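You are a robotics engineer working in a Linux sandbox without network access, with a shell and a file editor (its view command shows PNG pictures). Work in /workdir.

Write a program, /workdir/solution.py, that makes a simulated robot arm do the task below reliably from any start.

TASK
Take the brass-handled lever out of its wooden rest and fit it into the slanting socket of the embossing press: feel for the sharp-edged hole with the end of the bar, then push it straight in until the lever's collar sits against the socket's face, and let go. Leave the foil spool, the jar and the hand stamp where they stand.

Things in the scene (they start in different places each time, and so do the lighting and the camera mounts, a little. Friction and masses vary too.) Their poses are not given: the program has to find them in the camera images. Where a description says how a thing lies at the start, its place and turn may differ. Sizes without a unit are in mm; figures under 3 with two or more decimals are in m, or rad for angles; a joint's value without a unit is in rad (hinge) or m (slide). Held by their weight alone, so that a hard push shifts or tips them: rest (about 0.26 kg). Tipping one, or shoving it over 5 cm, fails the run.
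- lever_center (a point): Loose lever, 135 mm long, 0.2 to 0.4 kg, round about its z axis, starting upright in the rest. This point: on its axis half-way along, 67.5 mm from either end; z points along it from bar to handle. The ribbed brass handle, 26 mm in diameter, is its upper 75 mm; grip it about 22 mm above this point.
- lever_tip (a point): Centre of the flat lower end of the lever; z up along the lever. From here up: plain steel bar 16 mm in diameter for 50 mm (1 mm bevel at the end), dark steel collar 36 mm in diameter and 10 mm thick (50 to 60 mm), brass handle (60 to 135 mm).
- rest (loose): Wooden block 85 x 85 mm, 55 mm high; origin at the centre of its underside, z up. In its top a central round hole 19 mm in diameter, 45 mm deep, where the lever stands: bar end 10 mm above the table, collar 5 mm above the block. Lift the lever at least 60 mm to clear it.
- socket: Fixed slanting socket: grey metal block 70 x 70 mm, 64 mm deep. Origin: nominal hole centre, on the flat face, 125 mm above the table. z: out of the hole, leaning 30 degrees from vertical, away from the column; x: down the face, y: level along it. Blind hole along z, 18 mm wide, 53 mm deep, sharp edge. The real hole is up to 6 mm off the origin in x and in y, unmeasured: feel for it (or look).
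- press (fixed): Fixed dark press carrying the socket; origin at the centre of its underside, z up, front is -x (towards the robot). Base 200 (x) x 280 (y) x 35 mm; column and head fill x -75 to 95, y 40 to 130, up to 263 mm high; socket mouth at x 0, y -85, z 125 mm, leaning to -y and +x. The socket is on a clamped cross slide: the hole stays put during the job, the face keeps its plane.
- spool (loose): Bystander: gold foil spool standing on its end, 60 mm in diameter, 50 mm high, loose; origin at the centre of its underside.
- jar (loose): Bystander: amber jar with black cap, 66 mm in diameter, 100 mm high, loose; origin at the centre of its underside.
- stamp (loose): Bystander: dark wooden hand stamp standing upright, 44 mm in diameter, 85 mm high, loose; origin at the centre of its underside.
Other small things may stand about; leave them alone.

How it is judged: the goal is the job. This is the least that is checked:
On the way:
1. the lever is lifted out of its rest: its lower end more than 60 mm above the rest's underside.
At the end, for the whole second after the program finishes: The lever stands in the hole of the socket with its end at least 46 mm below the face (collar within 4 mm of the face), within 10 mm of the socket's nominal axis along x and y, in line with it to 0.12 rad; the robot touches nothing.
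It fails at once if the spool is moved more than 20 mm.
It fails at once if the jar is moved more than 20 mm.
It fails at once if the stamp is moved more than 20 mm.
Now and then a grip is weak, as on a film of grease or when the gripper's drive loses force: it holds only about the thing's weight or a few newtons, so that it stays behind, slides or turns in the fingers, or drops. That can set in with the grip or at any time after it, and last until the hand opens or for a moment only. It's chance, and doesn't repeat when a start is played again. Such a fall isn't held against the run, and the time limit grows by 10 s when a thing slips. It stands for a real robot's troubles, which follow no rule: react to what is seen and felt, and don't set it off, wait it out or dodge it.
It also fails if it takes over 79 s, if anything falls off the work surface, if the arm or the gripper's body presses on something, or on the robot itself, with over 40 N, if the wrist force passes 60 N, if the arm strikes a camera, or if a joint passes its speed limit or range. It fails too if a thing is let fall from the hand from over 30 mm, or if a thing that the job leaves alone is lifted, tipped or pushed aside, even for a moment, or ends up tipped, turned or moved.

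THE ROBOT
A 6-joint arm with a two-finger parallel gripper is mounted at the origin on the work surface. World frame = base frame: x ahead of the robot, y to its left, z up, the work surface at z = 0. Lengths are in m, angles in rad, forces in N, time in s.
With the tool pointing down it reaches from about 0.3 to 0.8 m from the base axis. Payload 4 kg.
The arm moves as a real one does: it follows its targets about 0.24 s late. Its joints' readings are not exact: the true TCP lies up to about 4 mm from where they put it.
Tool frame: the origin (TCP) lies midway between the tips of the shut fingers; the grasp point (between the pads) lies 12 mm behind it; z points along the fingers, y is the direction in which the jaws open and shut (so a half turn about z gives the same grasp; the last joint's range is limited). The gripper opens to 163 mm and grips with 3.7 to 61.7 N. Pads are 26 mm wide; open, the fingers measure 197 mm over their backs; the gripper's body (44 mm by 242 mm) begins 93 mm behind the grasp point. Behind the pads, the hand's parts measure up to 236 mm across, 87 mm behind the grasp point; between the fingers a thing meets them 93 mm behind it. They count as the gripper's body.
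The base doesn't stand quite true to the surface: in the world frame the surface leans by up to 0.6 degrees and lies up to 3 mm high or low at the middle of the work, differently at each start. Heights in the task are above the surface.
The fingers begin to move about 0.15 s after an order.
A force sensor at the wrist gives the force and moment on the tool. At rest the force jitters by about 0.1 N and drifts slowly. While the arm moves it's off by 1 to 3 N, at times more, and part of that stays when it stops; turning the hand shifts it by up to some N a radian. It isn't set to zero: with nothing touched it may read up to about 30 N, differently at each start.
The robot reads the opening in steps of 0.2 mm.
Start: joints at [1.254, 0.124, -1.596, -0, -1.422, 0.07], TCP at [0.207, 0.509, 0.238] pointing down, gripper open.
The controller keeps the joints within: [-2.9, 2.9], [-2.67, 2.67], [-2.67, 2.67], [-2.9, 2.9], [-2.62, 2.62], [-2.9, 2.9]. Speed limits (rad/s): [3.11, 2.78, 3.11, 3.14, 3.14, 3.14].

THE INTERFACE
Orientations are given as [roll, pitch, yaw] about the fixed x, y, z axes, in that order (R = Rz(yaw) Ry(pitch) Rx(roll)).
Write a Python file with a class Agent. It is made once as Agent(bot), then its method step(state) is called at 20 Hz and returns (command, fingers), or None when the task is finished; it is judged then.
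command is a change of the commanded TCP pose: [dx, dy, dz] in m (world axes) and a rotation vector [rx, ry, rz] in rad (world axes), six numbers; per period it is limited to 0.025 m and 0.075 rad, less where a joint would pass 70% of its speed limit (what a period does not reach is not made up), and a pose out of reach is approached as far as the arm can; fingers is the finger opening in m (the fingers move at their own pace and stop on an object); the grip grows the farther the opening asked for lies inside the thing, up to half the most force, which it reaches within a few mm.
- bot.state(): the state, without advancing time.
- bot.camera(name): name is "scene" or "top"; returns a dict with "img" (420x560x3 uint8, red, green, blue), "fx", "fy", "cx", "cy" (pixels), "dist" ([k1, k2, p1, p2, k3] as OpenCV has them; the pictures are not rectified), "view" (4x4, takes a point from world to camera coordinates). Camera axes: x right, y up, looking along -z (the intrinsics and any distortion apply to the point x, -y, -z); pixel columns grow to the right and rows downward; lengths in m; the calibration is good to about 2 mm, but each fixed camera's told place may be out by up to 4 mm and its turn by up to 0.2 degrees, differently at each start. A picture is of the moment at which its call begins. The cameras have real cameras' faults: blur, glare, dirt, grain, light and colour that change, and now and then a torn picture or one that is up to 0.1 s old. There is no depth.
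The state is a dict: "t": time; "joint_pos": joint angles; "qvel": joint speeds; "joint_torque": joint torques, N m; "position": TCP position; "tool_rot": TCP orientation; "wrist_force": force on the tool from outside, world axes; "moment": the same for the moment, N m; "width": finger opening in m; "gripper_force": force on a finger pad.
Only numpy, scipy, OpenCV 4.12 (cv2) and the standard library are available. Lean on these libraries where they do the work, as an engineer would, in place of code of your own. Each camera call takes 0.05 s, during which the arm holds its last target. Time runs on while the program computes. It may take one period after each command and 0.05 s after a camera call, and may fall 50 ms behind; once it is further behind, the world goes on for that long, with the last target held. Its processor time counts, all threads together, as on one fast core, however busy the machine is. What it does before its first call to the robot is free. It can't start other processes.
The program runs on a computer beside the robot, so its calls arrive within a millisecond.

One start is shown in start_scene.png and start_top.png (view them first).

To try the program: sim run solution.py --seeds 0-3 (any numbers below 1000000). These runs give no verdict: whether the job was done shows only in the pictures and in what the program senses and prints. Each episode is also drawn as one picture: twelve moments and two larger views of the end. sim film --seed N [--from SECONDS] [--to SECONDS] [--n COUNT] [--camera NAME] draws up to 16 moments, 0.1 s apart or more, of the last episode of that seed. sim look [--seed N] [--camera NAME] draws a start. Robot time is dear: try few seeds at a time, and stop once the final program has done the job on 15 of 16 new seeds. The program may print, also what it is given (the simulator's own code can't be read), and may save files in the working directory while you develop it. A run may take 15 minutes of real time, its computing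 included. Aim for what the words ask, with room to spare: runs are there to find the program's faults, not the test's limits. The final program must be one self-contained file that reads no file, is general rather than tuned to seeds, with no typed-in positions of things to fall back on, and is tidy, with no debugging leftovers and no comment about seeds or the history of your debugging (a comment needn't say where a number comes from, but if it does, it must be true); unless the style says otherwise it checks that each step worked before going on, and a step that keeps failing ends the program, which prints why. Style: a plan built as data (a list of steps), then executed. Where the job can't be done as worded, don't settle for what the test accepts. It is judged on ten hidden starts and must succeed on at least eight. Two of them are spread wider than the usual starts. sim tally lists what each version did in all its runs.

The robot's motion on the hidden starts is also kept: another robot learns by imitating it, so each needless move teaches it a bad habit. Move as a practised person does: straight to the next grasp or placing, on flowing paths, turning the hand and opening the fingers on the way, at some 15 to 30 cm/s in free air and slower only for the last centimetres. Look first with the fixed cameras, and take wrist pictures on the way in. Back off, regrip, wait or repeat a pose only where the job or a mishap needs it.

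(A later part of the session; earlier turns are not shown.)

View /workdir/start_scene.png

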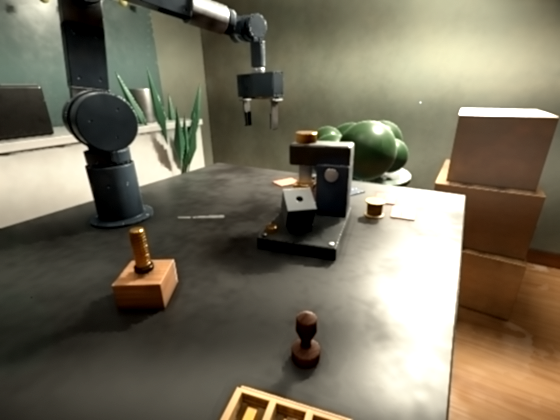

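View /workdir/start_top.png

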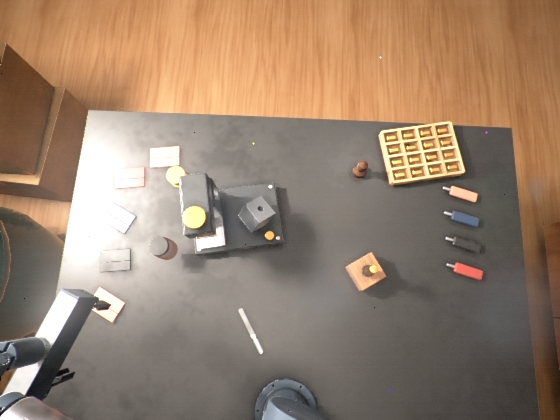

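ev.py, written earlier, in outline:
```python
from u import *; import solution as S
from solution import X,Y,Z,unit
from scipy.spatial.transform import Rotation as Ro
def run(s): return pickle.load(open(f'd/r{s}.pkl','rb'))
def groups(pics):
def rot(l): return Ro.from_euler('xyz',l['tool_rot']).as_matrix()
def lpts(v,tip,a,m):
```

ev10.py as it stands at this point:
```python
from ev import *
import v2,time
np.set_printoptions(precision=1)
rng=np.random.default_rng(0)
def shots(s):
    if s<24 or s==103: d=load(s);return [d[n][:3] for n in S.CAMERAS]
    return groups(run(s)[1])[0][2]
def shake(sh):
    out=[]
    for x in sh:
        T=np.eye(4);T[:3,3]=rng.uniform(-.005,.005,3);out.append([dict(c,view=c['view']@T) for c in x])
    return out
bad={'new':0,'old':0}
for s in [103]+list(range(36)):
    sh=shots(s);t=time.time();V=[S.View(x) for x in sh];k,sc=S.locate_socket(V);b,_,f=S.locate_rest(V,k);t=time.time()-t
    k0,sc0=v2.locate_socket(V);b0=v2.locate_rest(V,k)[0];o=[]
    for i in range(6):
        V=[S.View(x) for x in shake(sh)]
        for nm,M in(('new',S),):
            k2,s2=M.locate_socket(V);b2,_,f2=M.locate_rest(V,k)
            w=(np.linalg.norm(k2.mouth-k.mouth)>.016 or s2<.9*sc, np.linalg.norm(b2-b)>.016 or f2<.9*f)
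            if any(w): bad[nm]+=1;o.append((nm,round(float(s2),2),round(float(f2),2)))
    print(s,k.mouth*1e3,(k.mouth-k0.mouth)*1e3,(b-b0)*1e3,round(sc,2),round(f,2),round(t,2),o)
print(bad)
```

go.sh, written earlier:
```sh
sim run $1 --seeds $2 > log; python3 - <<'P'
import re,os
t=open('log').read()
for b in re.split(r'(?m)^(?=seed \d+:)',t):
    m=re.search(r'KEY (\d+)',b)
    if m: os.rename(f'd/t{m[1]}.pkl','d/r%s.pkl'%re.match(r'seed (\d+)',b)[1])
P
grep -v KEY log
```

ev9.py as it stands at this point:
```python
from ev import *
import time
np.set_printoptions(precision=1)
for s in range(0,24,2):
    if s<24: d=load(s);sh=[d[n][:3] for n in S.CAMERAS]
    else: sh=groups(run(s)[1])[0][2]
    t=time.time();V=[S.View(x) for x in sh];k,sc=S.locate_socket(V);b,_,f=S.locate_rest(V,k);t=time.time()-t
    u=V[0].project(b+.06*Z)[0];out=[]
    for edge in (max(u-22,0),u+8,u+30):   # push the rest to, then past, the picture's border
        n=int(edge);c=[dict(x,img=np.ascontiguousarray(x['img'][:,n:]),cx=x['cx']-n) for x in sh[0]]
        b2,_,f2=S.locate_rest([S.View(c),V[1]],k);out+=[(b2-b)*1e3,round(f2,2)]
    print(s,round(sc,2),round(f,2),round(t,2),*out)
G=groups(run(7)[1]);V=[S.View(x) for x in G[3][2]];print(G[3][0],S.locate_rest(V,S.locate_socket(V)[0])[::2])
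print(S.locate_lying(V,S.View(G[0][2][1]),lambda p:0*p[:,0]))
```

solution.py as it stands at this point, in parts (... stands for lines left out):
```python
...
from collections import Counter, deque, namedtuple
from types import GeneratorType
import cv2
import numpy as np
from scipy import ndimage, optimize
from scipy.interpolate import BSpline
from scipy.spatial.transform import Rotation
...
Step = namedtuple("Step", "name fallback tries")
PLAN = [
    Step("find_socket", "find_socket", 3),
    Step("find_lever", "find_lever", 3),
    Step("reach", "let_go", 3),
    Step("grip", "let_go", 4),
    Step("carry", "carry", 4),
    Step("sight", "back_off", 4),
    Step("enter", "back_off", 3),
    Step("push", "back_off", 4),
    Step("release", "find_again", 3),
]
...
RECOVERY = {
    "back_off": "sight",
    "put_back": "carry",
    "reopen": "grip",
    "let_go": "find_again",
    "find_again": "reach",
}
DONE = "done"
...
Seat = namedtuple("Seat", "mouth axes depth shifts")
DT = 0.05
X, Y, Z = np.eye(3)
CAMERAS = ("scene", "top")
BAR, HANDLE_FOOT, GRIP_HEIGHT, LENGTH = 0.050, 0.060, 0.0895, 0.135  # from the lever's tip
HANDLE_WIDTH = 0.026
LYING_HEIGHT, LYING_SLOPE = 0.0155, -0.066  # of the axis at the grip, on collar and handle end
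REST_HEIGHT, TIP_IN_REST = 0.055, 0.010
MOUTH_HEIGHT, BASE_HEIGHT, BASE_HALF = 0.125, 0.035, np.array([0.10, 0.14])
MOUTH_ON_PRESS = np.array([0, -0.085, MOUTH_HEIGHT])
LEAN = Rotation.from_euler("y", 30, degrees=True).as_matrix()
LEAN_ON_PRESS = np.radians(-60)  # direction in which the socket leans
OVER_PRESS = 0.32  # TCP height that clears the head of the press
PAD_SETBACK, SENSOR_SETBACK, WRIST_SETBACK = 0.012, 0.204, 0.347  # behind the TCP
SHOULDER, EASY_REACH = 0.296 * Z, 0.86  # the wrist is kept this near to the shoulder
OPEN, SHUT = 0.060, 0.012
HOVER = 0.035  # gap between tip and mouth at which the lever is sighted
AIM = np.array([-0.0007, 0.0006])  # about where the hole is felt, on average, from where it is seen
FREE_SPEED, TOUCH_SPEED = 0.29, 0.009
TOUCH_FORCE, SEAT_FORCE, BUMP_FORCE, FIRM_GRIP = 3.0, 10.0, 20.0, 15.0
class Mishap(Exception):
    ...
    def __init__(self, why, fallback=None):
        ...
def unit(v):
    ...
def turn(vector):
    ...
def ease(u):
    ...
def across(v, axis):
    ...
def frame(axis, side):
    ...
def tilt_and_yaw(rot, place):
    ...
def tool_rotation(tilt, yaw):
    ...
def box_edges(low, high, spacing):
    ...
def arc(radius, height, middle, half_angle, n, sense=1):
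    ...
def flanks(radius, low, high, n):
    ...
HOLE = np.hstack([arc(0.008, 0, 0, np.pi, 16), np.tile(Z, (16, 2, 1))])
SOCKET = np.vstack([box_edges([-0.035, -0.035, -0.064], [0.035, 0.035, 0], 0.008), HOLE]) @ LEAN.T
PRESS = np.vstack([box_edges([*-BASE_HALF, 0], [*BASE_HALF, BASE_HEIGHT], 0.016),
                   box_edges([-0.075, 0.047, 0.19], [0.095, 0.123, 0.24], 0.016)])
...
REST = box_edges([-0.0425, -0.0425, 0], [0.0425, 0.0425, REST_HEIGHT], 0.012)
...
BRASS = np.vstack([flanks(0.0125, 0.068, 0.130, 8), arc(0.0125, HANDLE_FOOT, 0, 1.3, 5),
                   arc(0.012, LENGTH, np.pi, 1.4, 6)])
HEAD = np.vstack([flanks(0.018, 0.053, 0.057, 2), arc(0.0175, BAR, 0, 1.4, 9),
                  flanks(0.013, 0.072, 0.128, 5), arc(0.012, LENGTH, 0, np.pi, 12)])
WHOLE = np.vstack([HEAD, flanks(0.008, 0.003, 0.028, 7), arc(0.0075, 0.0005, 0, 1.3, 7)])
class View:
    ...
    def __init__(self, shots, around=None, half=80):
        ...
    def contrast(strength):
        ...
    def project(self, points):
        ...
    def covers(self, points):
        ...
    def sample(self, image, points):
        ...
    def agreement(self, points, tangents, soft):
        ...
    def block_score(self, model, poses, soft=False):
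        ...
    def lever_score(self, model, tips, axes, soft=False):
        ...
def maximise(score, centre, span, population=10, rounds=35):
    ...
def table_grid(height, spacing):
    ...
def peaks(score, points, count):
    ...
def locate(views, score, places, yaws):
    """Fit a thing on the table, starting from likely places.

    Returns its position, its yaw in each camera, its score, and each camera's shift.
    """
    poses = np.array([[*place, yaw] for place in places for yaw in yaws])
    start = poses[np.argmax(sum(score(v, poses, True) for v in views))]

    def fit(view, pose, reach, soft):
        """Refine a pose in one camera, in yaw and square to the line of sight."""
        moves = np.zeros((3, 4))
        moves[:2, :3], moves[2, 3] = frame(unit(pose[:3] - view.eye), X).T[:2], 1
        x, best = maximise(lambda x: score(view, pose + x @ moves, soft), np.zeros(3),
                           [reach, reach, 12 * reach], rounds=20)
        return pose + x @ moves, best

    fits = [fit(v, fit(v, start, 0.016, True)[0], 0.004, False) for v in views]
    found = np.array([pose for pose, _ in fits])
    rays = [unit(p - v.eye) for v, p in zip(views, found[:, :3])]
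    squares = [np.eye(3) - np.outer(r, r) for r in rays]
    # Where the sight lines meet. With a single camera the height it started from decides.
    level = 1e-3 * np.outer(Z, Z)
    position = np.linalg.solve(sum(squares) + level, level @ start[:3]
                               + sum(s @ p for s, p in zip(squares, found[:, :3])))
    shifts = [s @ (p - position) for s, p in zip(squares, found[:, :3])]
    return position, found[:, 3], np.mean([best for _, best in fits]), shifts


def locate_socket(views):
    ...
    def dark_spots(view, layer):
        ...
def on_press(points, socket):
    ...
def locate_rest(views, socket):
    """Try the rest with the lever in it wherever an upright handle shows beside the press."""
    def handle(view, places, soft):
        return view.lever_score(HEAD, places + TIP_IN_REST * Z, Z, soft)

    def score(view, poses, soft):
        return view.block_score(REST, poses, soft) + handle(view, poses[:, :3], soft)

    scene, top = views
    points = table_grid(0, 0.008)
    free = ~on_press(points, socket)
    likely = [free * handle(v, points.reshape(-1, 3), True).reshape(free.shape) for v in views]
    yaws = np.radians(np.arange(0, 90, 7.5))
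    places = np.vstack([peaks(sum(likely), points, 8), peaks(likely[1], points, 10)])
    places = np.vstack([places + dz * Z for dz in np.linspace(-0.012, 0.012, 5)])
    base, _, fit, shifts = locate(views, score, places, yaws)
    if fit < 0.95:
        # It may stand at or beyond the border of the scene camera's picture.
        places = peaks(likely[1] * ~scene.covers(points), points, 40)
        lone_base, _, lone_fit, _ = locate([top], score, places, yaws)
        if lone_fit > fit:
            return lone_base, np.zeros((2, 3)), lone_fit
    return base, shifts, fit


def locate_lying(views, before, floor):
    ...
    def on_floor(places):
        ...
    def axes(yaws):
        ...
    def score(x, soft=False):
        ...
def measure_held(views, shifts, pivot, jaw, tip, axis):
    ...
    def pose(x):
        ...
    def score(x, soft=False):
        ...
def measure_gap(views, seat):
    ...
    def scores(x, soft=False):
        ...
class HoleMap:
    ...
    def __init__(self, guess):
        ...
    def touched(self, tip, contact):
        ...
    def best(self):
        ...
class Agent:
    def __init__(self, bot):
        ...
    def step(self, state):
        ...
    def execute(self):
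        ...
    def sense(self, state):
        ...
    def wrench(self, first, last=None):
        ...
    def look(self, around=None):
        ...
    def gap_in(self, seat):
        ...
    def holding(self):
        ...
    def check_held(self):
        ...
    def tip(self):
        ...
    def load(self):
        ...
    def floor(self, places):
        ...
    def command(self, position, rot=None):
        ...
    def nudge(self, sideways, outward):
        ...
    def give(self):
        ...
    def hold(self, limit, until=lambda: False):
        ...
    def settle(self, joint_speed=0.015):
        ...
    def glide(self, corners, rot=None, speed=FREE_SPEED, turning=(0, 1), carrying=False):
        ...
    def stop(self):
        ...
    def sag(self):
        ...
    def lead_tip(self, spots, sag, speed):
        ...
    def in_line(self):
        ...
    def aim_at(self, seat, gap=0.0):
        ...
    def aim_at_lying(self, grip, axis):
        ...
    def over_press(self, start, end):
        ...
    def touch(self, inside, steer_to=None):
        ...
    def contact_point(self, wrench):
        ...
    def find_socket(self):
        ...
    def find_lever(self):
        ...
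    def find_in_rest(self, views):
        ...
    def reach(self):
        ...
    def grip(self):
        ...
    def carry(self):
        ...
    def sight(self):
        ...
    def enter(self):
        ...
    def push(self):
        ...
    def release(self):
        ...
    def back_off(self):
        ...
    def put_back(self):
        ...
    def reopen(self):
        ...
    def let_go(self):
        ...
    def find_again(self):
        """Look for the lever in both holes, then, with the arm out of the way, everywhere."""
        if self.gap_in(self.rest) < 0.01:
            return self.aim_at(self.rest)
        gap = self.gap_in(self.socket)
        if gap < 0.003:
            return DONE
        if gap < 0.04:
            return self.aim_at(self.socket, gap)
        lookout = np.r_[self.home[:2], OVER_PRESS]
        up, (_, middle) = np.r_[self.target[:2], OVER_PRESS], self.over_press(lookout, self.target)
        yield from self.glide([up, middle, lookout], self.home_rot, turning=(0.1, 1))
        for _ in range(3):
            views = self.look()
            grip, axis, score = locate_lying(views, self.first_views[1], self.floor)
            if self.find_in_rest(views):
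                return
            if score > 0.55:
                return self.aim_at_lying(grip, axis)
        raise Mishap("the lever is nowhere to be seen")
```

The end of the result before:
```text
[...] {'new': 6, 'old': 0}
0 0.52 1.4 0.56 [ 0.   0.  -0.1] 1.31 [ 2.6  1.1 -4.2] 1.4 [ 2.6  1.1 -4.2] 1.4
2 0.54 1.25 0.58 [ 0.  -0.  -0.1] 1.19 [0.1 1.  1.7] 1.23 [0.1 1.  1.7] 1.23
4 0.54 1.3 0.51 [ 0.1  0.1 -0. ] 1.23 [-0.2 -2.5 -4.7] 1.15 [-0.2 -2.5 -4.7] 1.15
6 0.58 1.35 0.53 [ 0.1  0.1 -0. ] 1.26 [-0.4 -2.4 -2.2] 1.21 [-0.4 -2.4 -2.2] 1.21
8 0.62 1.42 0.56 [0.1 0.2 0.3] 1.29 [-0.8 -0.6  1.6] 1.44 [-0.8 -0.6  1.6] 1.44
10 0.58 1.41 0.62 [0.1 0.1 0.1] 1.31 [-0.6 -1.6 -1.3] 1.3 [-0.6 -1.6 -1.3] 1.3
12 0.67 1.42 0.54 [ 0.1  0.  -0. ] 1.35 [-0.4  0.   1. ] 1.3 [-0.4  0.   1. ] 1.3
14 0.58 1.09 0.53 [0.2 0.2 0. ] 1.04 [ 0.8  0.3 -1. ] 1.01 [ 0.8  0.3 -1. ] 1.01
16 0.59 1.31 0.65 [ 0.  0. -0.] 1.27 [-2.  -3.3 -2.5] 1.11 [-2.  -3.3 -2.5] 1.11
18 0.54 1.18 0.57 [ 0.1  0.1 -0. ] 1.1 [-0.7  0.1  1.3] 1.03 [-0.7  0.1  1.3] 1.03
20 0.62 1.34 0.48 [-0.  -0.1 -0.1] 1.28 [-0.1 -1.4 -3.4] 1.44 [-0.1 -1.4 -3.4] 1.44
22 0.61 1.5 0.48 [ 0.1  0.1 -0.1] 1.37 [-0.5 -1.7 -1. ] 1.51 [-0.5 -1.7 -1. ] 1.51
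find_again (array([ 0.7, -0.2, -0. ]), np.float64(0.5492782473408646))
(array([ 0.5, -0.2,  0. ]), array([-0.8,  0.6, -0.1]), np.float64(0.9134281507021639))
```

```bash
cd /workdir; python3 - <<'E'
from ev import *
np.set_printoptions(precision=4)
d=load(103);V=[S.View(d[n][:3]) for n in S.CAMERAS];k,sc=S.locate_socket(V);b,sh,f=S.locate_rest(V,k);print(b,sh,f,k.shifts)
T=[]
for v,h,hh,z in zip(V,sh,(56,28),(7,14)):
    F=lambda x:v.block_score(S.REST,x)+v.lever_score(S.HEAD,x[:,:3]+.01*Z,Z)
    x,f=S.maximise(F,[*b+h,.8],[1e-5]*3+[.8],20,40);y,g=S.maximise(F,[*b+h,.8],[.02,.02,.02,.8],40,100);print(x,f,y,g)
    T.append(tile(v,b+.06*Z,np.vstack([lpts(v,x[:3]+.01*Z,Z,S.HEAD),S.REST[:,0]@S.turn(x[3]*Z).T+x[:3]]),hh,z))
cv2.imwrite('z.png',np.hstack(T))
E
```

View /workdir/z.png

```text
[ 0.3842 -0.2973 -0.0234] [array([ 0.0021,  0.0031, -0.0008]), array([-0.0021, -0.0031,  0.0007])] 0.9726549076434554 [array([-0.0036, -0.0035, -0.0001]), array([0.0036, 0.0035, 0.0001])]
[ 0.3863 -0.2942 -0.0241  1.4491] 1.115920490162184 [ 0.4023 -0.3019 -0.0137  1.4665] 1.3134667823387831
[ 0.3821 -0.3005 -0.0226  1.0773] 0.7783989135776079 [ 0.3813 -0.2939 -0.003   1.0723] 0.7854748018276443
```

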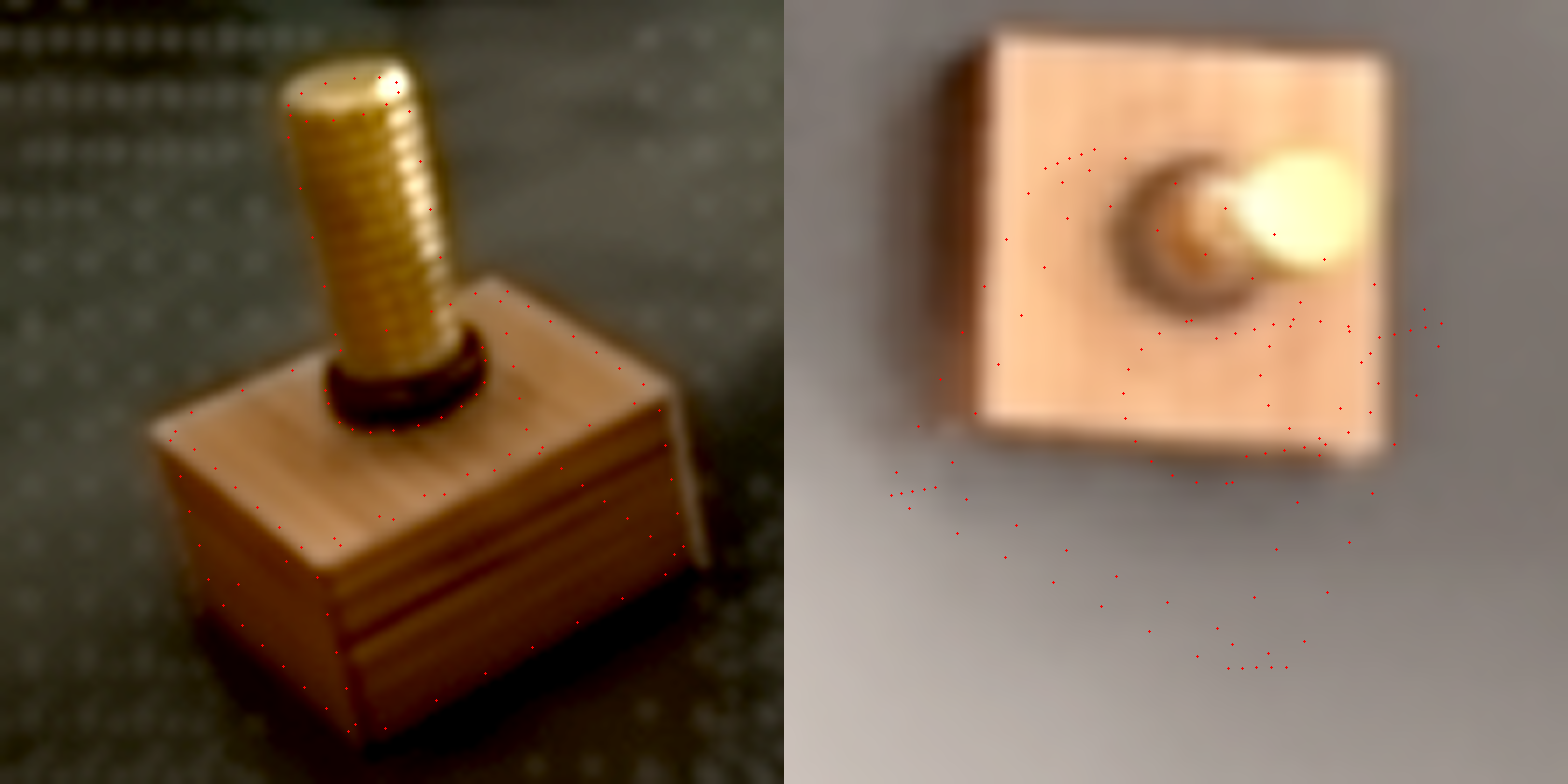

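```bash
cd /workdir; python3 - <<'E'
t=open('solution.py').read()
def rep(a,b):
    global t
    assert t.count(a)==1,a
    t=t.replace(a,b)
def between(a,b,new):
    global t
    i=t.index(a);j=t.index(b,i);t=t[:i]+new+t[j:]
between("    poses = np.array([[*place","    def fit(view","")
between("    fits = [fit(v, fit(","    found = np.array",'''    poses = np.array([[*place, yaw] for place in places for yaw in yaws])
    coarse = sum(score(v, poses, True) for v in views)
    near_best, rivals = 0.8 * coarse.max(), []
    while len(rivals) < 3 and coarse.max() >= near_best or not rivals:
        start = poses[np.argmax(coarse)]
        rivals.append((start, [fit(v, fit(v, start, 0.016, True)[0], 0.004, False) for v in views]))
        coarse[np.linalg.norm(poses[:, :3] - start[:3], axis=1) < 0.015] = -np.inf
    start, fits = max(rivals, key=lambda rival: sum(best for _, best in rival[1]))
''')
between("    places = np.vstack([peaks(sum","    base, _, fit",'''    # Table and cameras are a little off in height, so go along the sight line of each handle.
    places = [p + (scene.eye - p) * height / scene.eye[2]
              for p in np.vstack([peaks(likely[0], points, 6), peaks(sum(likely), points, 6)])
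              for height in np.linspace(-0.016, 0.016, 9)]
''')
rep('''        places = peaks(likely[1] * ~scene.covers(points), points, 40)
''','''        outside = points[free & ~scene.covers(points)]
        blocks = [top.block_score(REST, np.insert(outside, 3, yaw, axis=1), True) for yaw in yaws]
        places = outside[np.argsort(-np.max(blocks, axis=0))[:40]]
''')
open('solution.py','w').write(t)
E
OMP_NUM_THREADS=1 python3 ev10.py | awk '{print}' | cut -c1-200; sed -i 's/for s in range(0,24,2):/for s in [103,*range(0,24,3)]:/; s/if s<24:/if 1:/' ev9.py; time python3 ev9.py
```

```text
103 [ 525.9 -139.5  114.3] [120.7 131.8 -12.4] [31.2 -3.9 11.4] 0.58 1.11 0.6 []
0 [589.6  49.7 131.4] [ 0.1 -0.2  0. ] [-0.  -0.1  0.5] 0.52 1.39 0.53 []
1 [642.6 140.7 121.8] [-0.2  0.1  0.2] [-0.  -0.2 -0. ] 0.57 1.35 0.52 []
2 [531.4 -36.1 125.3] [-0.2 -0.1  1.1] [ 0.  -0.2 -1.5] 0.54 1.25 0.54 []
3 [482.7  31.9 123.4] [ 0.1 -0.2 -0. ] [-0.  -0.1 -0.3] 0.57 1.25 0.51 []
4 [563.5  86.6 130.1] [-0.  -0.  -0.1] [-0.1 -0.1 -0.3] 0.54 1.3 0.53 []
5 [542.  -23.4 125.7] [-0.2 -0.1 -0. ] [ 0.  -0.  -0.1] 0.58 1.37 0.62 []
6 [586.4 -32.1 125.5] [ 0.1 -0.1  0.4] [-0.1  0.1  0.6] 0.58 1.36 0.53 []
7 [643.3 -44.1 128. ] [-0.  -0.1 -0.3] [ 0.  -0.1 -0.2] 0.65 1.42 0.54 []
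8 [497.6  -1.6 119.1] [ 0.1  0.  -0.2] [ 0.  -0.  -0.1] 0.62 1.42 0.52 []
9 [686.3  28.5 126.3] [ 0.  -0.  -0.6] [-0.2  0.1  0.6] 0.52 1.17 0.59 []
10 [564.4 -79.5 127.6] [-0.1 -0.  -0.2] [ 0.2 -0.1 -0.4] 0.58 1.41 0.54 []
11 [417.9 -82.9 123.1] [-0.1  0.1  0. ] [-0.1 -0.  -0.1] 0.65 1.15 0.5 []
12 [460.   97.6 121.8] [0.  0.1 0.2] [ 0.2 -0.  -0.5] 0.67 1.42 0.54 []
13 [638.8 -80.8 128.2] [ 0.  -0.2  0.2] [ 0.1 -0.2 -0.7] 0.54 1.29 0.62 []
14 [567.8  48.8 124. ] [ 0.2 -0.1  0.1] [-0.6  0.   1.1] 0.58 1.09 0.58 []
15 [516.6 -92.5 119.9] [-0.1  0.1  0.1] [0.1 0.1 0.3] 0.63 1.48 0.53 []
16 [506.5  83.1 124.6] [ 0.  -0.3 -0.1] [-0.1  0.1  0.5] 0.59 1.31 0.57 []
17 [658.6 -11.5 125.1] [-0.1 -0.1  0.5] [-0.1 -0.1  0.5] 0.59 1.36 0.51 []
18 [524.3  34.6 122.1] [-0.1  0.  -0. ] [-0.1 -0.1 -0.2] 0.54 1.16 0.64 []
19 [570.9  78.5 127.6] [ 0.3  0.1 -0.3] [ 0.   0.1 -0.5] 0.6 1.55 0.51 []
20 [613.1  22.1 126.7] [ 0.1  0.1 -0.3] [-0.1  0.   0.1] 0.62 1.34 0.54 []
21 [584.8 -72.6 130.3] [-0.  0.  0.] [ 0.  -0.1 -0.3] 0.59 1.5 0.65 []
22 [678.2   3.7 123.7] [-0.2 -0.1  0.3] [ 0.4 -0.1 -0.6] 0.61 1.5 0.52 []
23 [601.1 -67.9 128.5] [ 0.2 -0.  -0.4] [ 0.1 -0.1 -0.7] 0.6 1.39 0.54 []
24 [530.8  29.4 120.1] [-0. -0. -0.] [ 0.1 -0.1  0. ] 0.61 1.61 0.6 []
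25 [ 427.  -166.9  126.5] [-0.2  0.1 -0.1] [ 0.2 -0.2 -0.8] 0.55 1.24 0.58 []
26 [531.1 -18.8 119.5] [0.  0.  0.1] [-0.   0.1  0. ] 0.62 1.38 0.53 []
27 [ 700.9 -111.9  126.2] [-0.1 -0.2  0.4] [ 0.  -0.2 -0.6] 0.58 1.33 0.51 []
28 [600.3 138.5 129.6] [ 0.1 -0.2  0. ] [-0.   0.4  0.6] 0.61 1.15 0.54 []
29 [542.3  98.7 124.2] [ 0.2  0.4 -0.1] [-0.3  0.3  1.3] 0.56 1.22 0.57 []
30 [532.8 -82.  120. ] [0.  0.1 0.2] [-0.1  0.1  0.7] 0.65 1.5 0.51 []
31 [689.9 -31.  129.5] [ 0.2 -0.1 -0.4] [0.3 0.  0.2] 0.55 1.32 0.66 []
32 [590.4   3.3 124.3] [-0.   0.1 -0.1] [-0.6  0.1  0.2] 0.6 1.37 0.51 []
33 [626.7  38.  124. ] [-0.1 -0.   0.4] [ 0.2 -0.1 -2.1] 0.64 1.5 0.53 []
34 [524.4  31.2 124.1] [ 0.4  0.2 -0.3] [-0.  -0.   0.5] 0.63 1.49 0.51 []
35 [499.1  19.8 127.2] [-0.   0.  -0.3] [ 0.1  0.2 -0.1] 0.64 1.33 0.53 []
{'new': 0, 'old': 0}
103 0.58 1.11 0.56 [ 0.3  0.3 -0.7] 1.03 [2.  7.3 9.5] 1.0 [2.  7.3 9.5] 1.0
0 0.52 1.39 0.55 [ 0.  0. -0.] 1.31 [ 2.7  1.1 -4.6] 1.4 [ 2.7  1.1 -4.6] 1.4
3 0.57 1.25 0.51 [-0.   0.3  0.2] 1.18 [-0.8  0.2  3.2] 1.23 [-0.8  0.2  3.2] 1.23
6 0.58 1.36 0.54 [ 0.1  0.1 -0. ] 1.27 [-0.3 -2.4 -2.6] 1.21 [-0.3 -2.4 -2.6] 1.21
9 0.52 1.17 0.57 [ 0.1  0.1 -0. ] 1.12 [ 2.6  0.5 -5.5] 0.93 [ 2.6  0.5 -5.5] 0.93
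12 0.67 1.42 0.53 [ 0.1  0.  -0. ] 1.35 [-0.4  0.   1. ] 1.3 [-0.4  0.   1. ] 1.3
15 0.63 1.48 0.51 [-0.2  0.3  0.2] 1.34 [-0.2  0.2  0.3] 0.97 [-0.7  4.4  8.5] 1.45
18 0.54 1.16 0.62 [0.4 0.6 0. ] 1.1 [-0.3  0.4  0.5] 1.03 [-0.3  0.4  0.5] 1.03
21 0.59 1.5 0.58 [ 0.  0. -0.] 1.38 [0.1 0.2 0.4] 1.01 [ 2.7  0.4 -5.7] 1.65
find_again (array([ 0.4, -0.4, -0. ]), np.float64(0.8692675568493684))
(array([ 0.5, -0.2,  0. ]), array([-0.8,  0.6, -0.1]), np.float64(0.9134281507021639))

real	0m24.789s
user	0m48.741s
sys	0m1.179s
```

```bash
cd /workdir; python3 - <<'E'
t=open('solution.py').read()
a="            if self.find_in_rest(views):\n                return\n"
assert a in t
t=t.replace(a,"            if self.find_in_rest(views) and measure_gap(views, self.rest) < 0.01:\n                return\n")
open('solution.py','w').write(t)
E
bash go.sh grab.py 200-229 >/dev/null; OMP_NUM_THREADS=1 python3 - <<'E'
from ev import *
T=[]
for s in range(200,230):
    d=run(s);V=[S.View(d[n][:3]) for n in S.CAMERAS];k,sc=S.locate_socket(V);b,sh,f=S.locate_rest(V,k)
    print(s,k.mouth*1e3,round(sc,2),b*1e3,round(f,2))
    for v,h in zip(V,k.shifts): T.append(tile(v,k.mouth,S.SOCKET[:,0]@(k.axes@S.LEAN.T).T+k.mouth+h,22,3))
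    for v,h,hh in zip(V,sh,(44,22)): T.append(tile(v,b+.08*Z,lpts(v,b+h+.01*Z,Z,S.HEAD),hh,66//hh if hh==22 else 3)); T[-1]=cv2.resize(T[-1],(132,132),interpolation=cv2.INTER_AREA)
cv2.imwrite('z.png',np.vstack([np.hstack(T[12*i:12*i+12]) for i in range(10)]))
G=groups(run(7)[1]);V=[S.View(x) for x in G[3][2]];k=S.locate_socket(V)[0];b,sh,f=S.locate_rest(V,k);print('empty rest gap',S.measure_gap(V,S.Seat(b+.055*Z,np.eye(3),.045,sh)))
E
```

View /workdir/z.png

```text
200 [648.08 -14.45 127.08] 0.63 [ 590.79 -261.18    2.11] 1.34
201 [651.74 -47.33 120.91] 0.63 [ 344.81 -368.74   -5.31] 1.39
202 [702.83 -10.7  120.59] 0.51 [ 616.21 -355.96   -4.39] 1.32
203 [659.51 -51.56 125.41] 0.61 [ 616.35 -311.01   -0.57] 1.28
204 [599.34 116.81 129.7 ] 0.6 [ 564.26 -330.56   -0.61] 1.45
205 [668.64  -0.04 128.12] 0.61 [ 384.34 -290.11    1.9 ] 1.26
206 [568.35  11.14 118.92] 0.59 [ 446.43 -276.54   -3.24] 1.26
207 [669.46  76.95 125.01] 0.54 [ 449.65 -255.97    3.24] 1.25
208 [699.9   33.37 126.17] 0.56 [ 588.42 -179.19    0.34] 1.26
209 [502.24  44.42 135.16] 0.66 [ 586.36 -299.85    8.17] 1.35
210 [526.79  -2.31 130.75] 0.63 [ 446.67 -381.95    4.39] 1.52
211 [662.42  87.04 122.2 ] 0.52 [ 615.46 -211.06   -5.35] 1.26
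212 [540.35 -68.89 132.18] 0.63 [ 535.61 -304.02    6.47] 1.39
213 [650.1   91.47 121.09] 0.58 [ 554.21 -283.88   -4.77] 1.25
214 [553.05 -47.5  123.37] 0.6 [ 454.17 -319.12   -4.74] 1.35
215 [579.53  -1.05 124.98] 0.61 [ 505.53 -227.96    0.23] 1.21
216 [600.84 -46.79 128.51] 0.6 [ 473.43 -411.99    4.78] 1.4
217 [718.83  38.89 125.97] 0.61 [ 634.29 -238.9     1.64] 1.41
218 [581.53  22.47 133.01] 0.59 [ 536.74 -296.87    7.98] 1.29
219 [706.92 -55.77 120.68] 0.6 [ 357.28 -245.18   -5.19] 1.34
220 [677.62 -39.25 125.25] 0.58 [ 456.85 -214.44   -3.73] 1.27
221 [555.03 -95.79 121.92] 0.64 [ 541.18 -327.16   -5.07] 1.45
222 [537.7   77.42 123.86] 0.59 [ 514.63 -186.66    2.44] 1.22
223 [521.47  56.95 120.43] 0.59 [ 471.84 -368.63   -4.87] 1.46
224 [655.84 -24.58 122.39] 0.65 [ 507.95 -222.28   -0.78] 1.18
225 [612.29  64.46 120.29] 0.62 [ 579.85 -204.37   -0.84] 1.29
226 [658.33 -20.13 127.3 ] 0.56 [ 486.12 -307.24    6.12] 1.44
227 [ 647.15 -111.55  120.64] 0.6 [ 537.97 -359.38   -5.36] 1.44
228 [546.91 -40.18 124.42] 0.59 [ 558.98 -293.81    0.13] 1.44
229 [636.65  21.79 123.53] 0.59 [ 536.19 -319.94   -3.75] 1.42
empty rest gap inf
```

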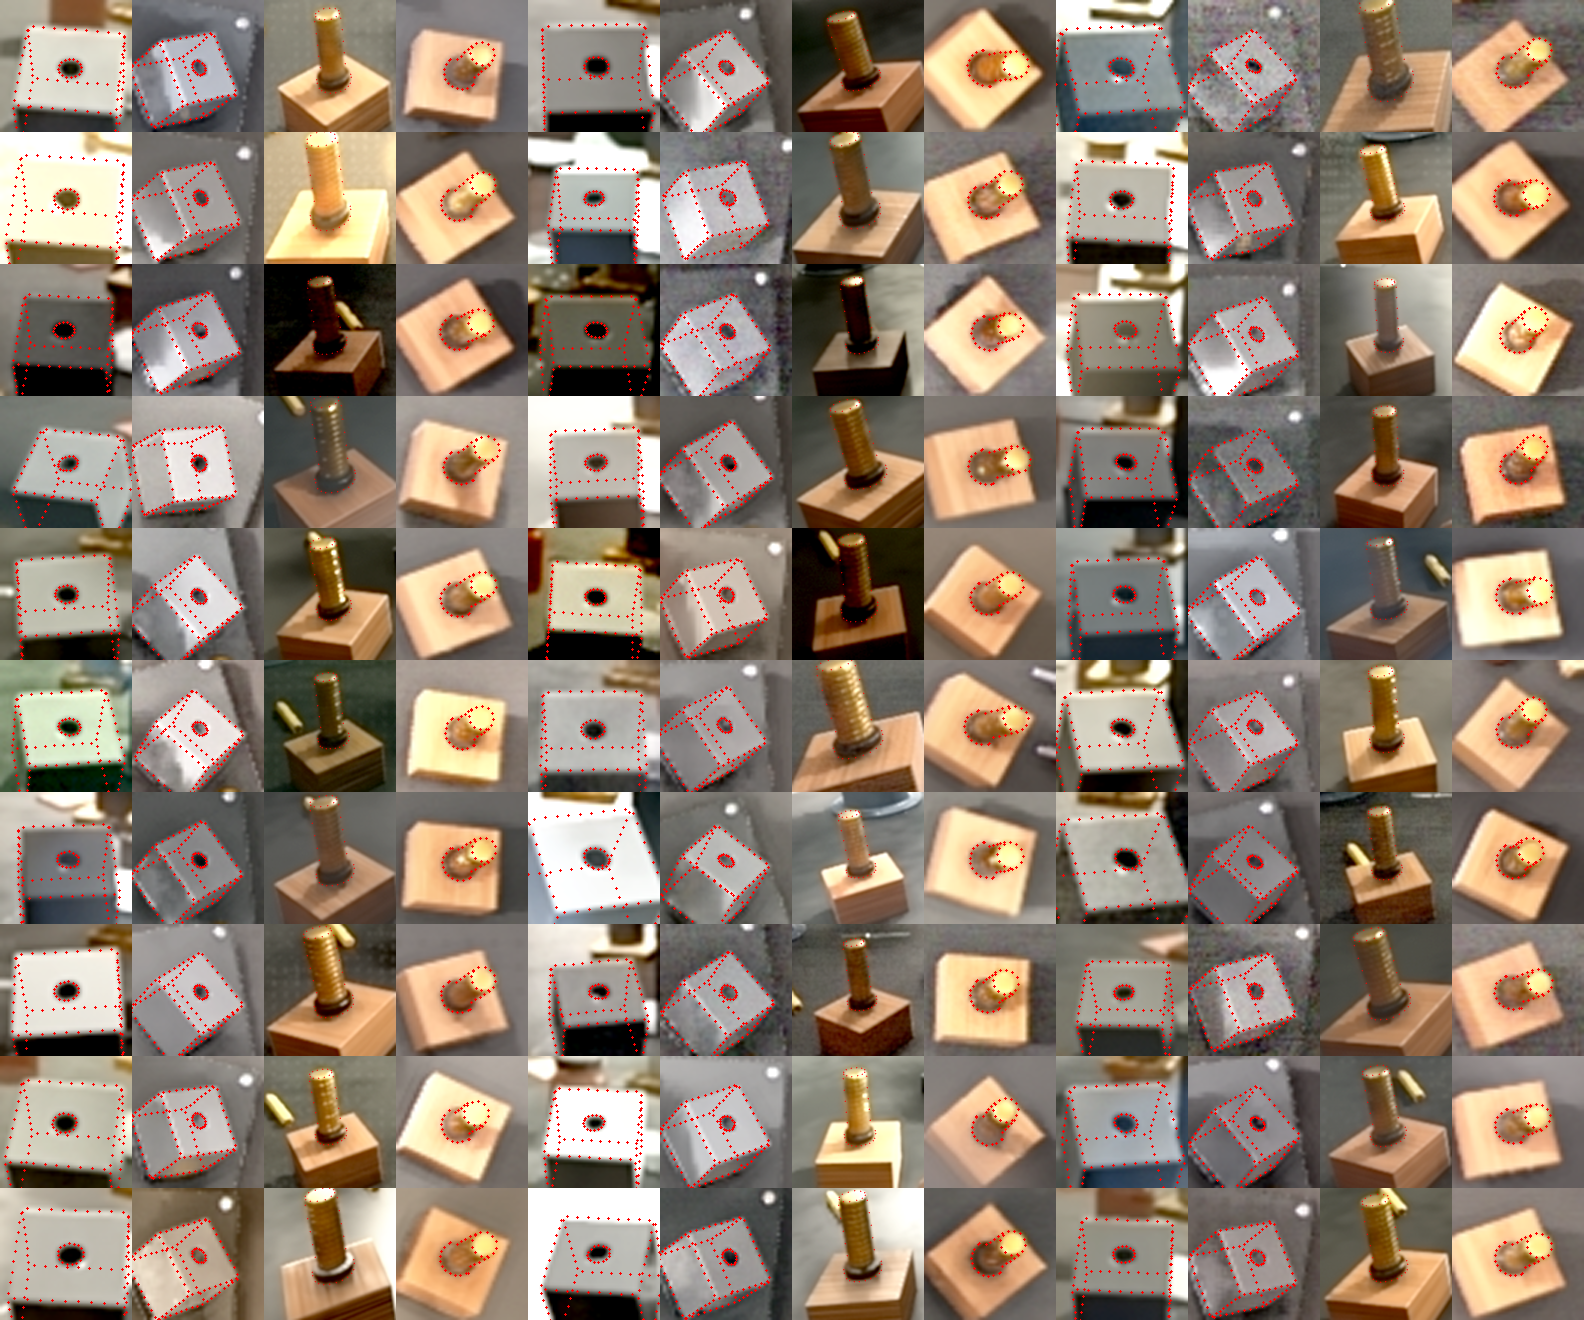

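```bash
cd /workdir; awk 'length>100{print FILENAME": "FNR}' solution.py; for s in 103 217; do sim run solution.py --seeds $s | grep -v -e printed | sed 's/(forces.*limit)//'; done
```

```text
seed 103: ran (15.79 s, 0.69 s of it while the program computed)
  peaks : {'wrist_N': 14.36, 'joint_speed': 0.39}
    The lever is seated in the socket.
seed 103 drawn, picture: /workdir/pics/film_128_103.png
1 run
seed 217: ran (20.83 s, 0.78 s of it while the program computed)
  peaks : {'wrist_N': 10.95, 'joint_speed': 0.4}
    The lever is seated in the socket.
seed 217 drawn, picture: /workdir/pics/film_129_217.png
1 run
```

```bash
cd /workdir; sim run solution.py --seeds 300-315 | grep -v -e printed -e drawn | sed 's/(forces.*limit)//'; sim tally | tail -8; python3 - <<'E'
import glob,cv2,numpy as np
T=[]
for s in [*range(300,316),103,217]:
    f=sorted(glob.glob(f'pics/film_*_{s}.png'))
    if f:
        im=cv2.imread(f[-1])[675+110:675+430,600+40:600+440];im=(255*(im/255)**.75).astype('u1');T.append(cv2.putText(im,str(s),(5,25),0,.8,(0,255,255),2))
while len(T)%4:T.append(T[0]*0)
cv2.imwrite('z2.png',np.vstack([np.hstack(T[4*i:4*i+4]) for i in range(len(T)//4)]))
E
```

View /workdir/z2.png

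```text
seed 300: ran (15.82 s, 0.78 s of it while the program computed)
  peaks : {'wrist_N': 14.97, 'joint_speed': 0.25}
    The lever is seated in the socket.
seed 301: ran (16.74 s, 0.79 s of it while the program computed)
  peaks : {'wrist_N': 13.32, 'joint_speed': 0.24}
    The lever is seated in the socket.
seed 302: ran (20.43 s, 0.78 s of it while the program computed)
  peaks : {'wrist_N': 12.79, 'joint_speed': 0.28}
    The lever is seated in the socket.
seed 303: ran (19.73 s, 0.78 s of it while the program computed)
  peaks : {'wrist_N': 15.75, 'joint_speed': 0.22}
    The lever is seated in the socket.
seed 304: ran (20.87 s, 0.78 s of it while the program computed)
  peaks : {'wrist_N': 12.55, 'joint_speed': 0.28}
    6.7 s, carry: the lever has left the fingers
    The lever is seated in the socket.
seed 305: ran (17.36 s, 0.71 s of it while the program computed)
  peaks : {'wrist_N': 12.32, 'joint_speed': 0.24}
    The lever is seated in the socket.
seed 306: ran (16.6 s, 0.8 s of it while the program computed)
  peaks : {'wrist_N': 15.73, 'joint_speed': 0.21}
    The lever is seated in the socket.
seed 307: ran (17.02 s, 0.82 s of it while the program computed)
  peaks : {'wrist_N': 14.76, 'joint_speed': 0.34}
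    The lever is seated in the socket.
seed 308: ran (15.62 s, 0.78 s of it while the program computed)
  peaks : {'wrist_N': 12.94, 'joint_speed': 0.39}
    The lever is seated in the socket.
seed 309: ran (21.95 s, 0.75 s of it while the program computed)
  peaks : {'wrist_N': 12.48, 'joint_speed': 0.37}
    The lever is seated in the socket.
seed 310: ran (16.75 s, 0.7 s of it while the program computed)
  peaks : {'wrist_N': 13.41, 'joint_speed': 0.23}
    The lever is seated in the socket.
seed 311: ran (16.24 s, 0.69 s of it while the program computed)
  peaks : {'wrist_N': 14.07, 'joint_speed': 0.23}
    The lever is seated in the socket.
seed 312: ran (30.36 s, 0.81 s of it while the program computed)
  peaks : {'wrist_N': 20.45, 'joint_speed': 0.23}
    The lever is seated in the socket.
seed 313: ran (16.22 s, 0.67 s of it while the program computed)
  peaks : {'wrist_N': 19.42, 'joint_speed': 0.23}
    The lever is seated in the socket.
seed 314: ran (19.42 s, 0.72 s of it while the program computed)
  peaks : {'wrist_N': 11.67, 'joint_speed': 0.36}
    The lever is seated in the socket.
seed 315: ran (16.44 s, 0.79 s of it while the program computed)
  peaks : {'wrist_N': 11.41, 'joint_speed': 0.44}
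    The lever is seated in the socket.
16 run
version 15, inj.py: 1 runs, on seeds 10; peak wrist force 13 N, highest fall 0 mm, largest shift of a thing to be left alone 0 mm
version 16, inj.py: 1 runs, on seeds 3; peak wrist force 20 N, highest fall 0 mm, largest shift of a thing to be left alone 0 mm
version 17, inj.py: 1 runs, on seeds 7; peak wrist force 7 N, highest fall 95 mm, largest shift of a thing to be left alone 0 mm
version 18, inj.py: 1 runs, on seeds 7; peak wrist force 7 N, highest fall 90 mm, largest shift of a thing to be left alone 0 mm
version 19, inj.py: 1 runs, on seeds 3; peak wrist force 34 N, highest fall 3 mm, largest shift of a thing to be left alone 0 mm
version 20, inj.py: 1 runs, on seeds 7; peak wrist force 13 N, highest fall 102 mm, largest shift of a thing to be left alone 0 mm
version 21, solution.py: 16 runs, on seeds 100-115; peak wrist force 19 N, highest fall 0 mm, largest shift of a thing to be left alone 0 mm
version 22, solution.py as it stands: 18 runs, on seeds 103,217,300-315; peak wrist force 20 N, highest fall 0 mm, largest shift of a thing to be left alone 0 mm
```

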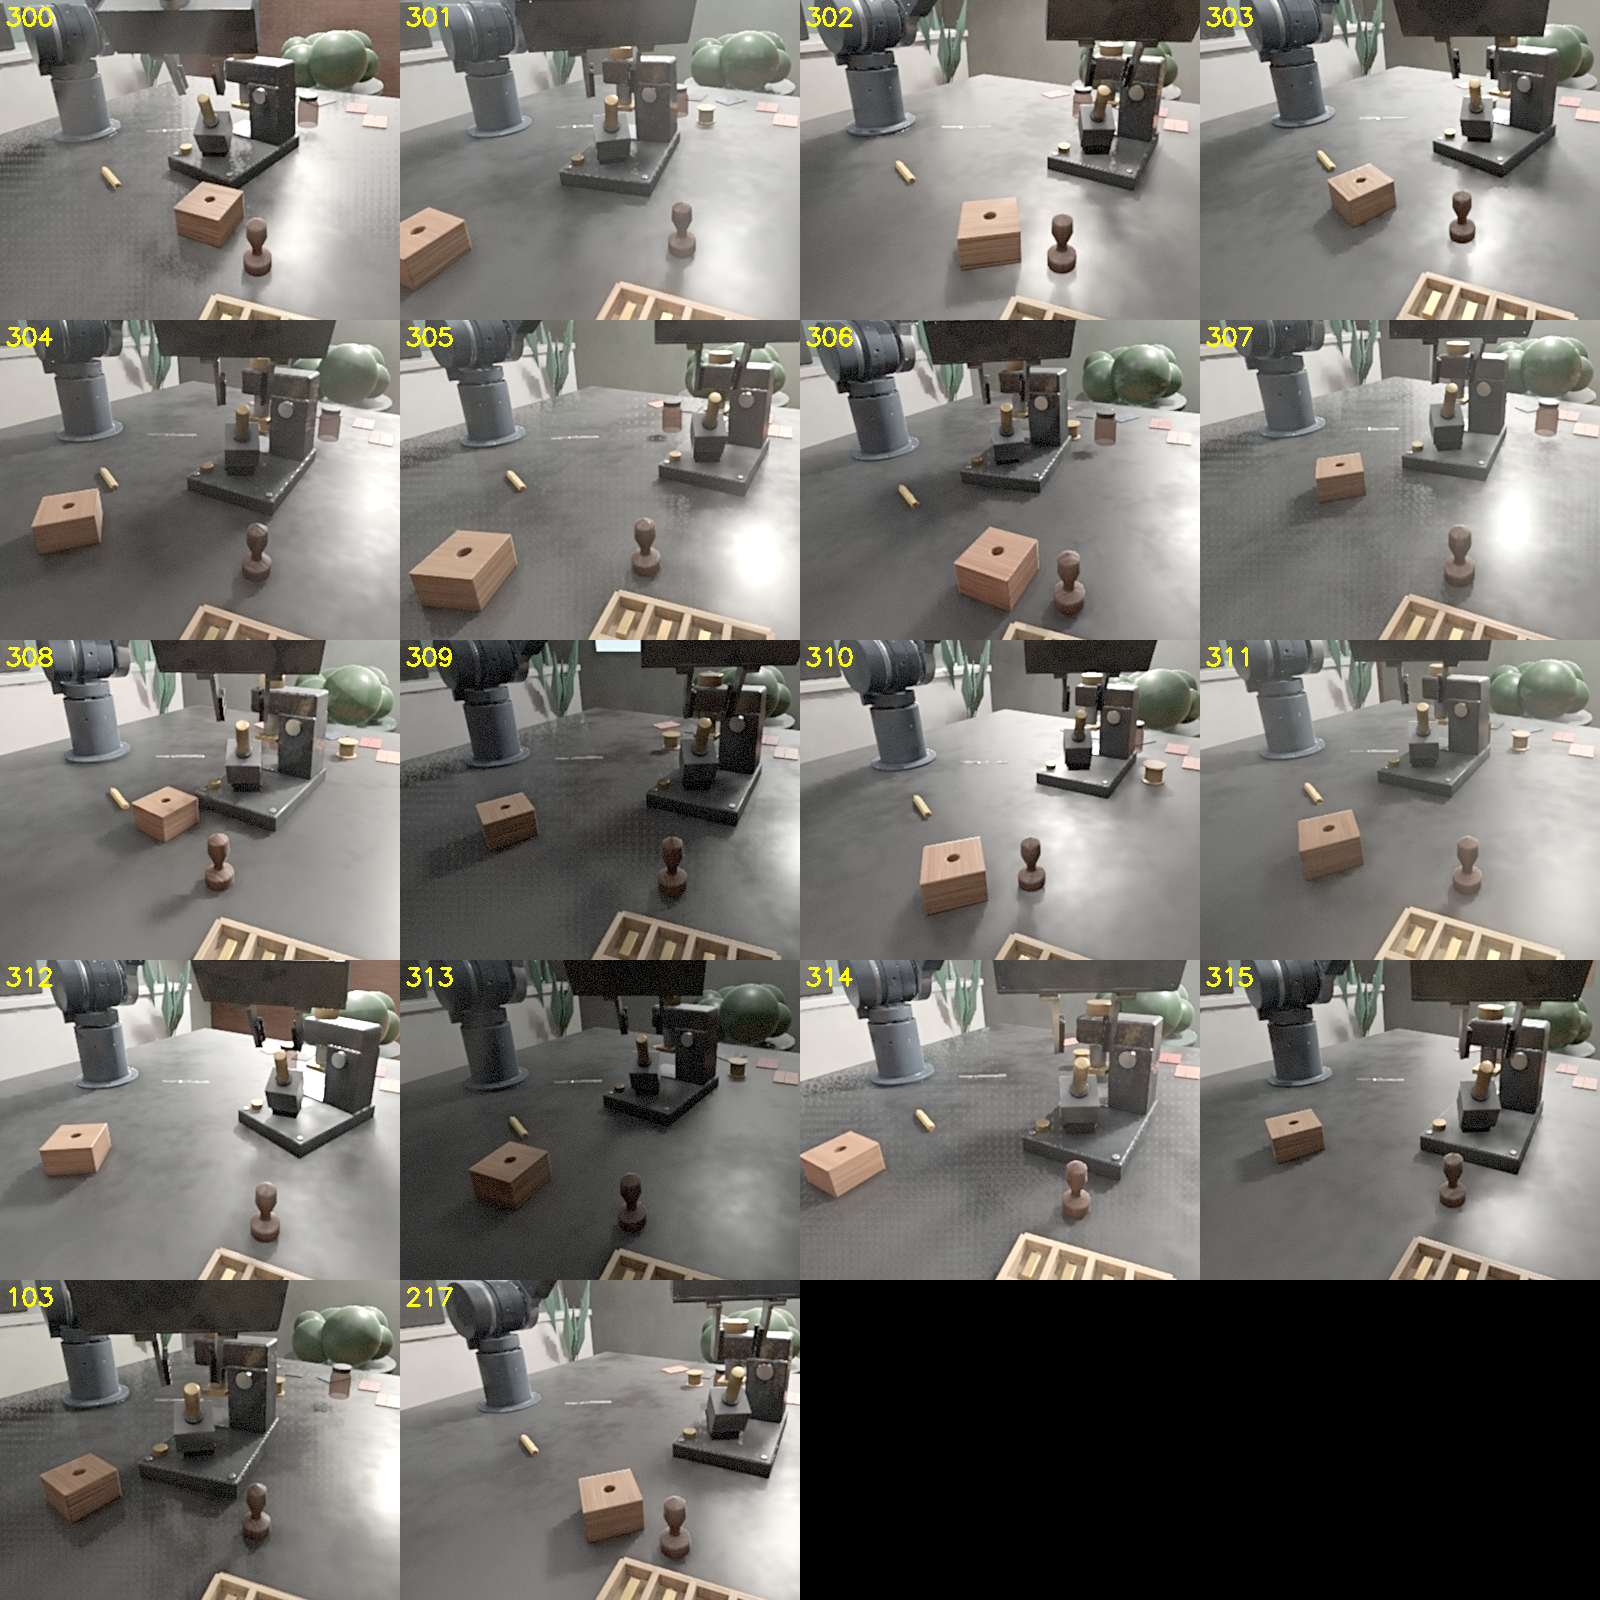

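```bash
cd /workdir; sim tally | cut -c1-170; grep -n -e 'print(' -e 'open(' -e seed -e '^import' -e '^from' solution.py; wc -l solution.py
```

```text
versions 1-10: 101 runs
version 11, inj.py: 1 runs, on seeds 4; peak wrist force 17 N, highest fall 0 mm, largest shift of a thing to be left alone 0 mm
version 12, inj.py: 1 runs, on seeds 7; peak wrist force 13 N, highest fall 0 mm, largest shift of a thing to be left alone 0 mm
version 13, inj.py: 1 runs, on seeds 7; peak wrist force 10 N, highest fall 2 mm, largest shift of a thing to be left alone 0 mm
version 14, inj.py: 1 runs, on seeds 2; peak wrist force 16 N, highest fall 0 mm, largest shift of a thing to be left alone 0 mm
version 15, inj.py: 1 runs, on seeds 10; peak wrist force 13 N, highest fall 0 mm, largest shift of a thing to be left alone 0 mm
version 16, inj.py: 1 runs, on seeds 3; peak wrist force 20 N, highest fall 0 mm, largest shift of a thing to be left alone 0 mm
version 17, inj.py: 1 runs, on seeds 7; peak wrist force 7 N, highest fall 95 mm, largest shift of a thing to be left alone 0 mm
version 18, inj.py: 1 runs, on seeds 7; peak wrist force 7 N, highest fall 90 mm, largest shift of a thing to be left alone 0 mm
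version 19, inj.py: 1 runs, on seeds 3; peak wrist force 34 N, highest fall 3 mm, largest shift of a thing to be left alone 0 mm
version 20, inj.py: 1 runs, on seeds 7; peak wrist force 13 N, highest fall 102 mm, largest shift of a thing to be left alone 0 mm
version 21, solution.py: 16 runs, on seeds 100-115; peak wrist force 19 N, highest fall 0 mm, largest shift of a thing to be left alone 0 mm
version 22, solution.py as it stands: 18 runs, on seeds 103,217,300-315; peak wrist force 20 N, highest fall 0 mm, largest shift of a thing to be left alone 0 mm
7:from collections import Counter, deque, namedtuple
8:from types import GeneratorType
10:import cv2
11:import numpy as np
12:from scipy import ndimage, optimize
13:from scipy.interpolate import BSpline
14:from scipy.spatial.transform import Rotation
241:        vectorized=True, updating="deferred", polish=False, seed=0)
477:                print(f"{self.state['t']:.1f} s, {name}: {mishap}")
480:                    print(f"Giving up: {name} does not succeed.")
483:        print("The lever is seated in the socket.")
805:    def reopen(self):
812:        yield from self.reopen()
835 solution.py
```

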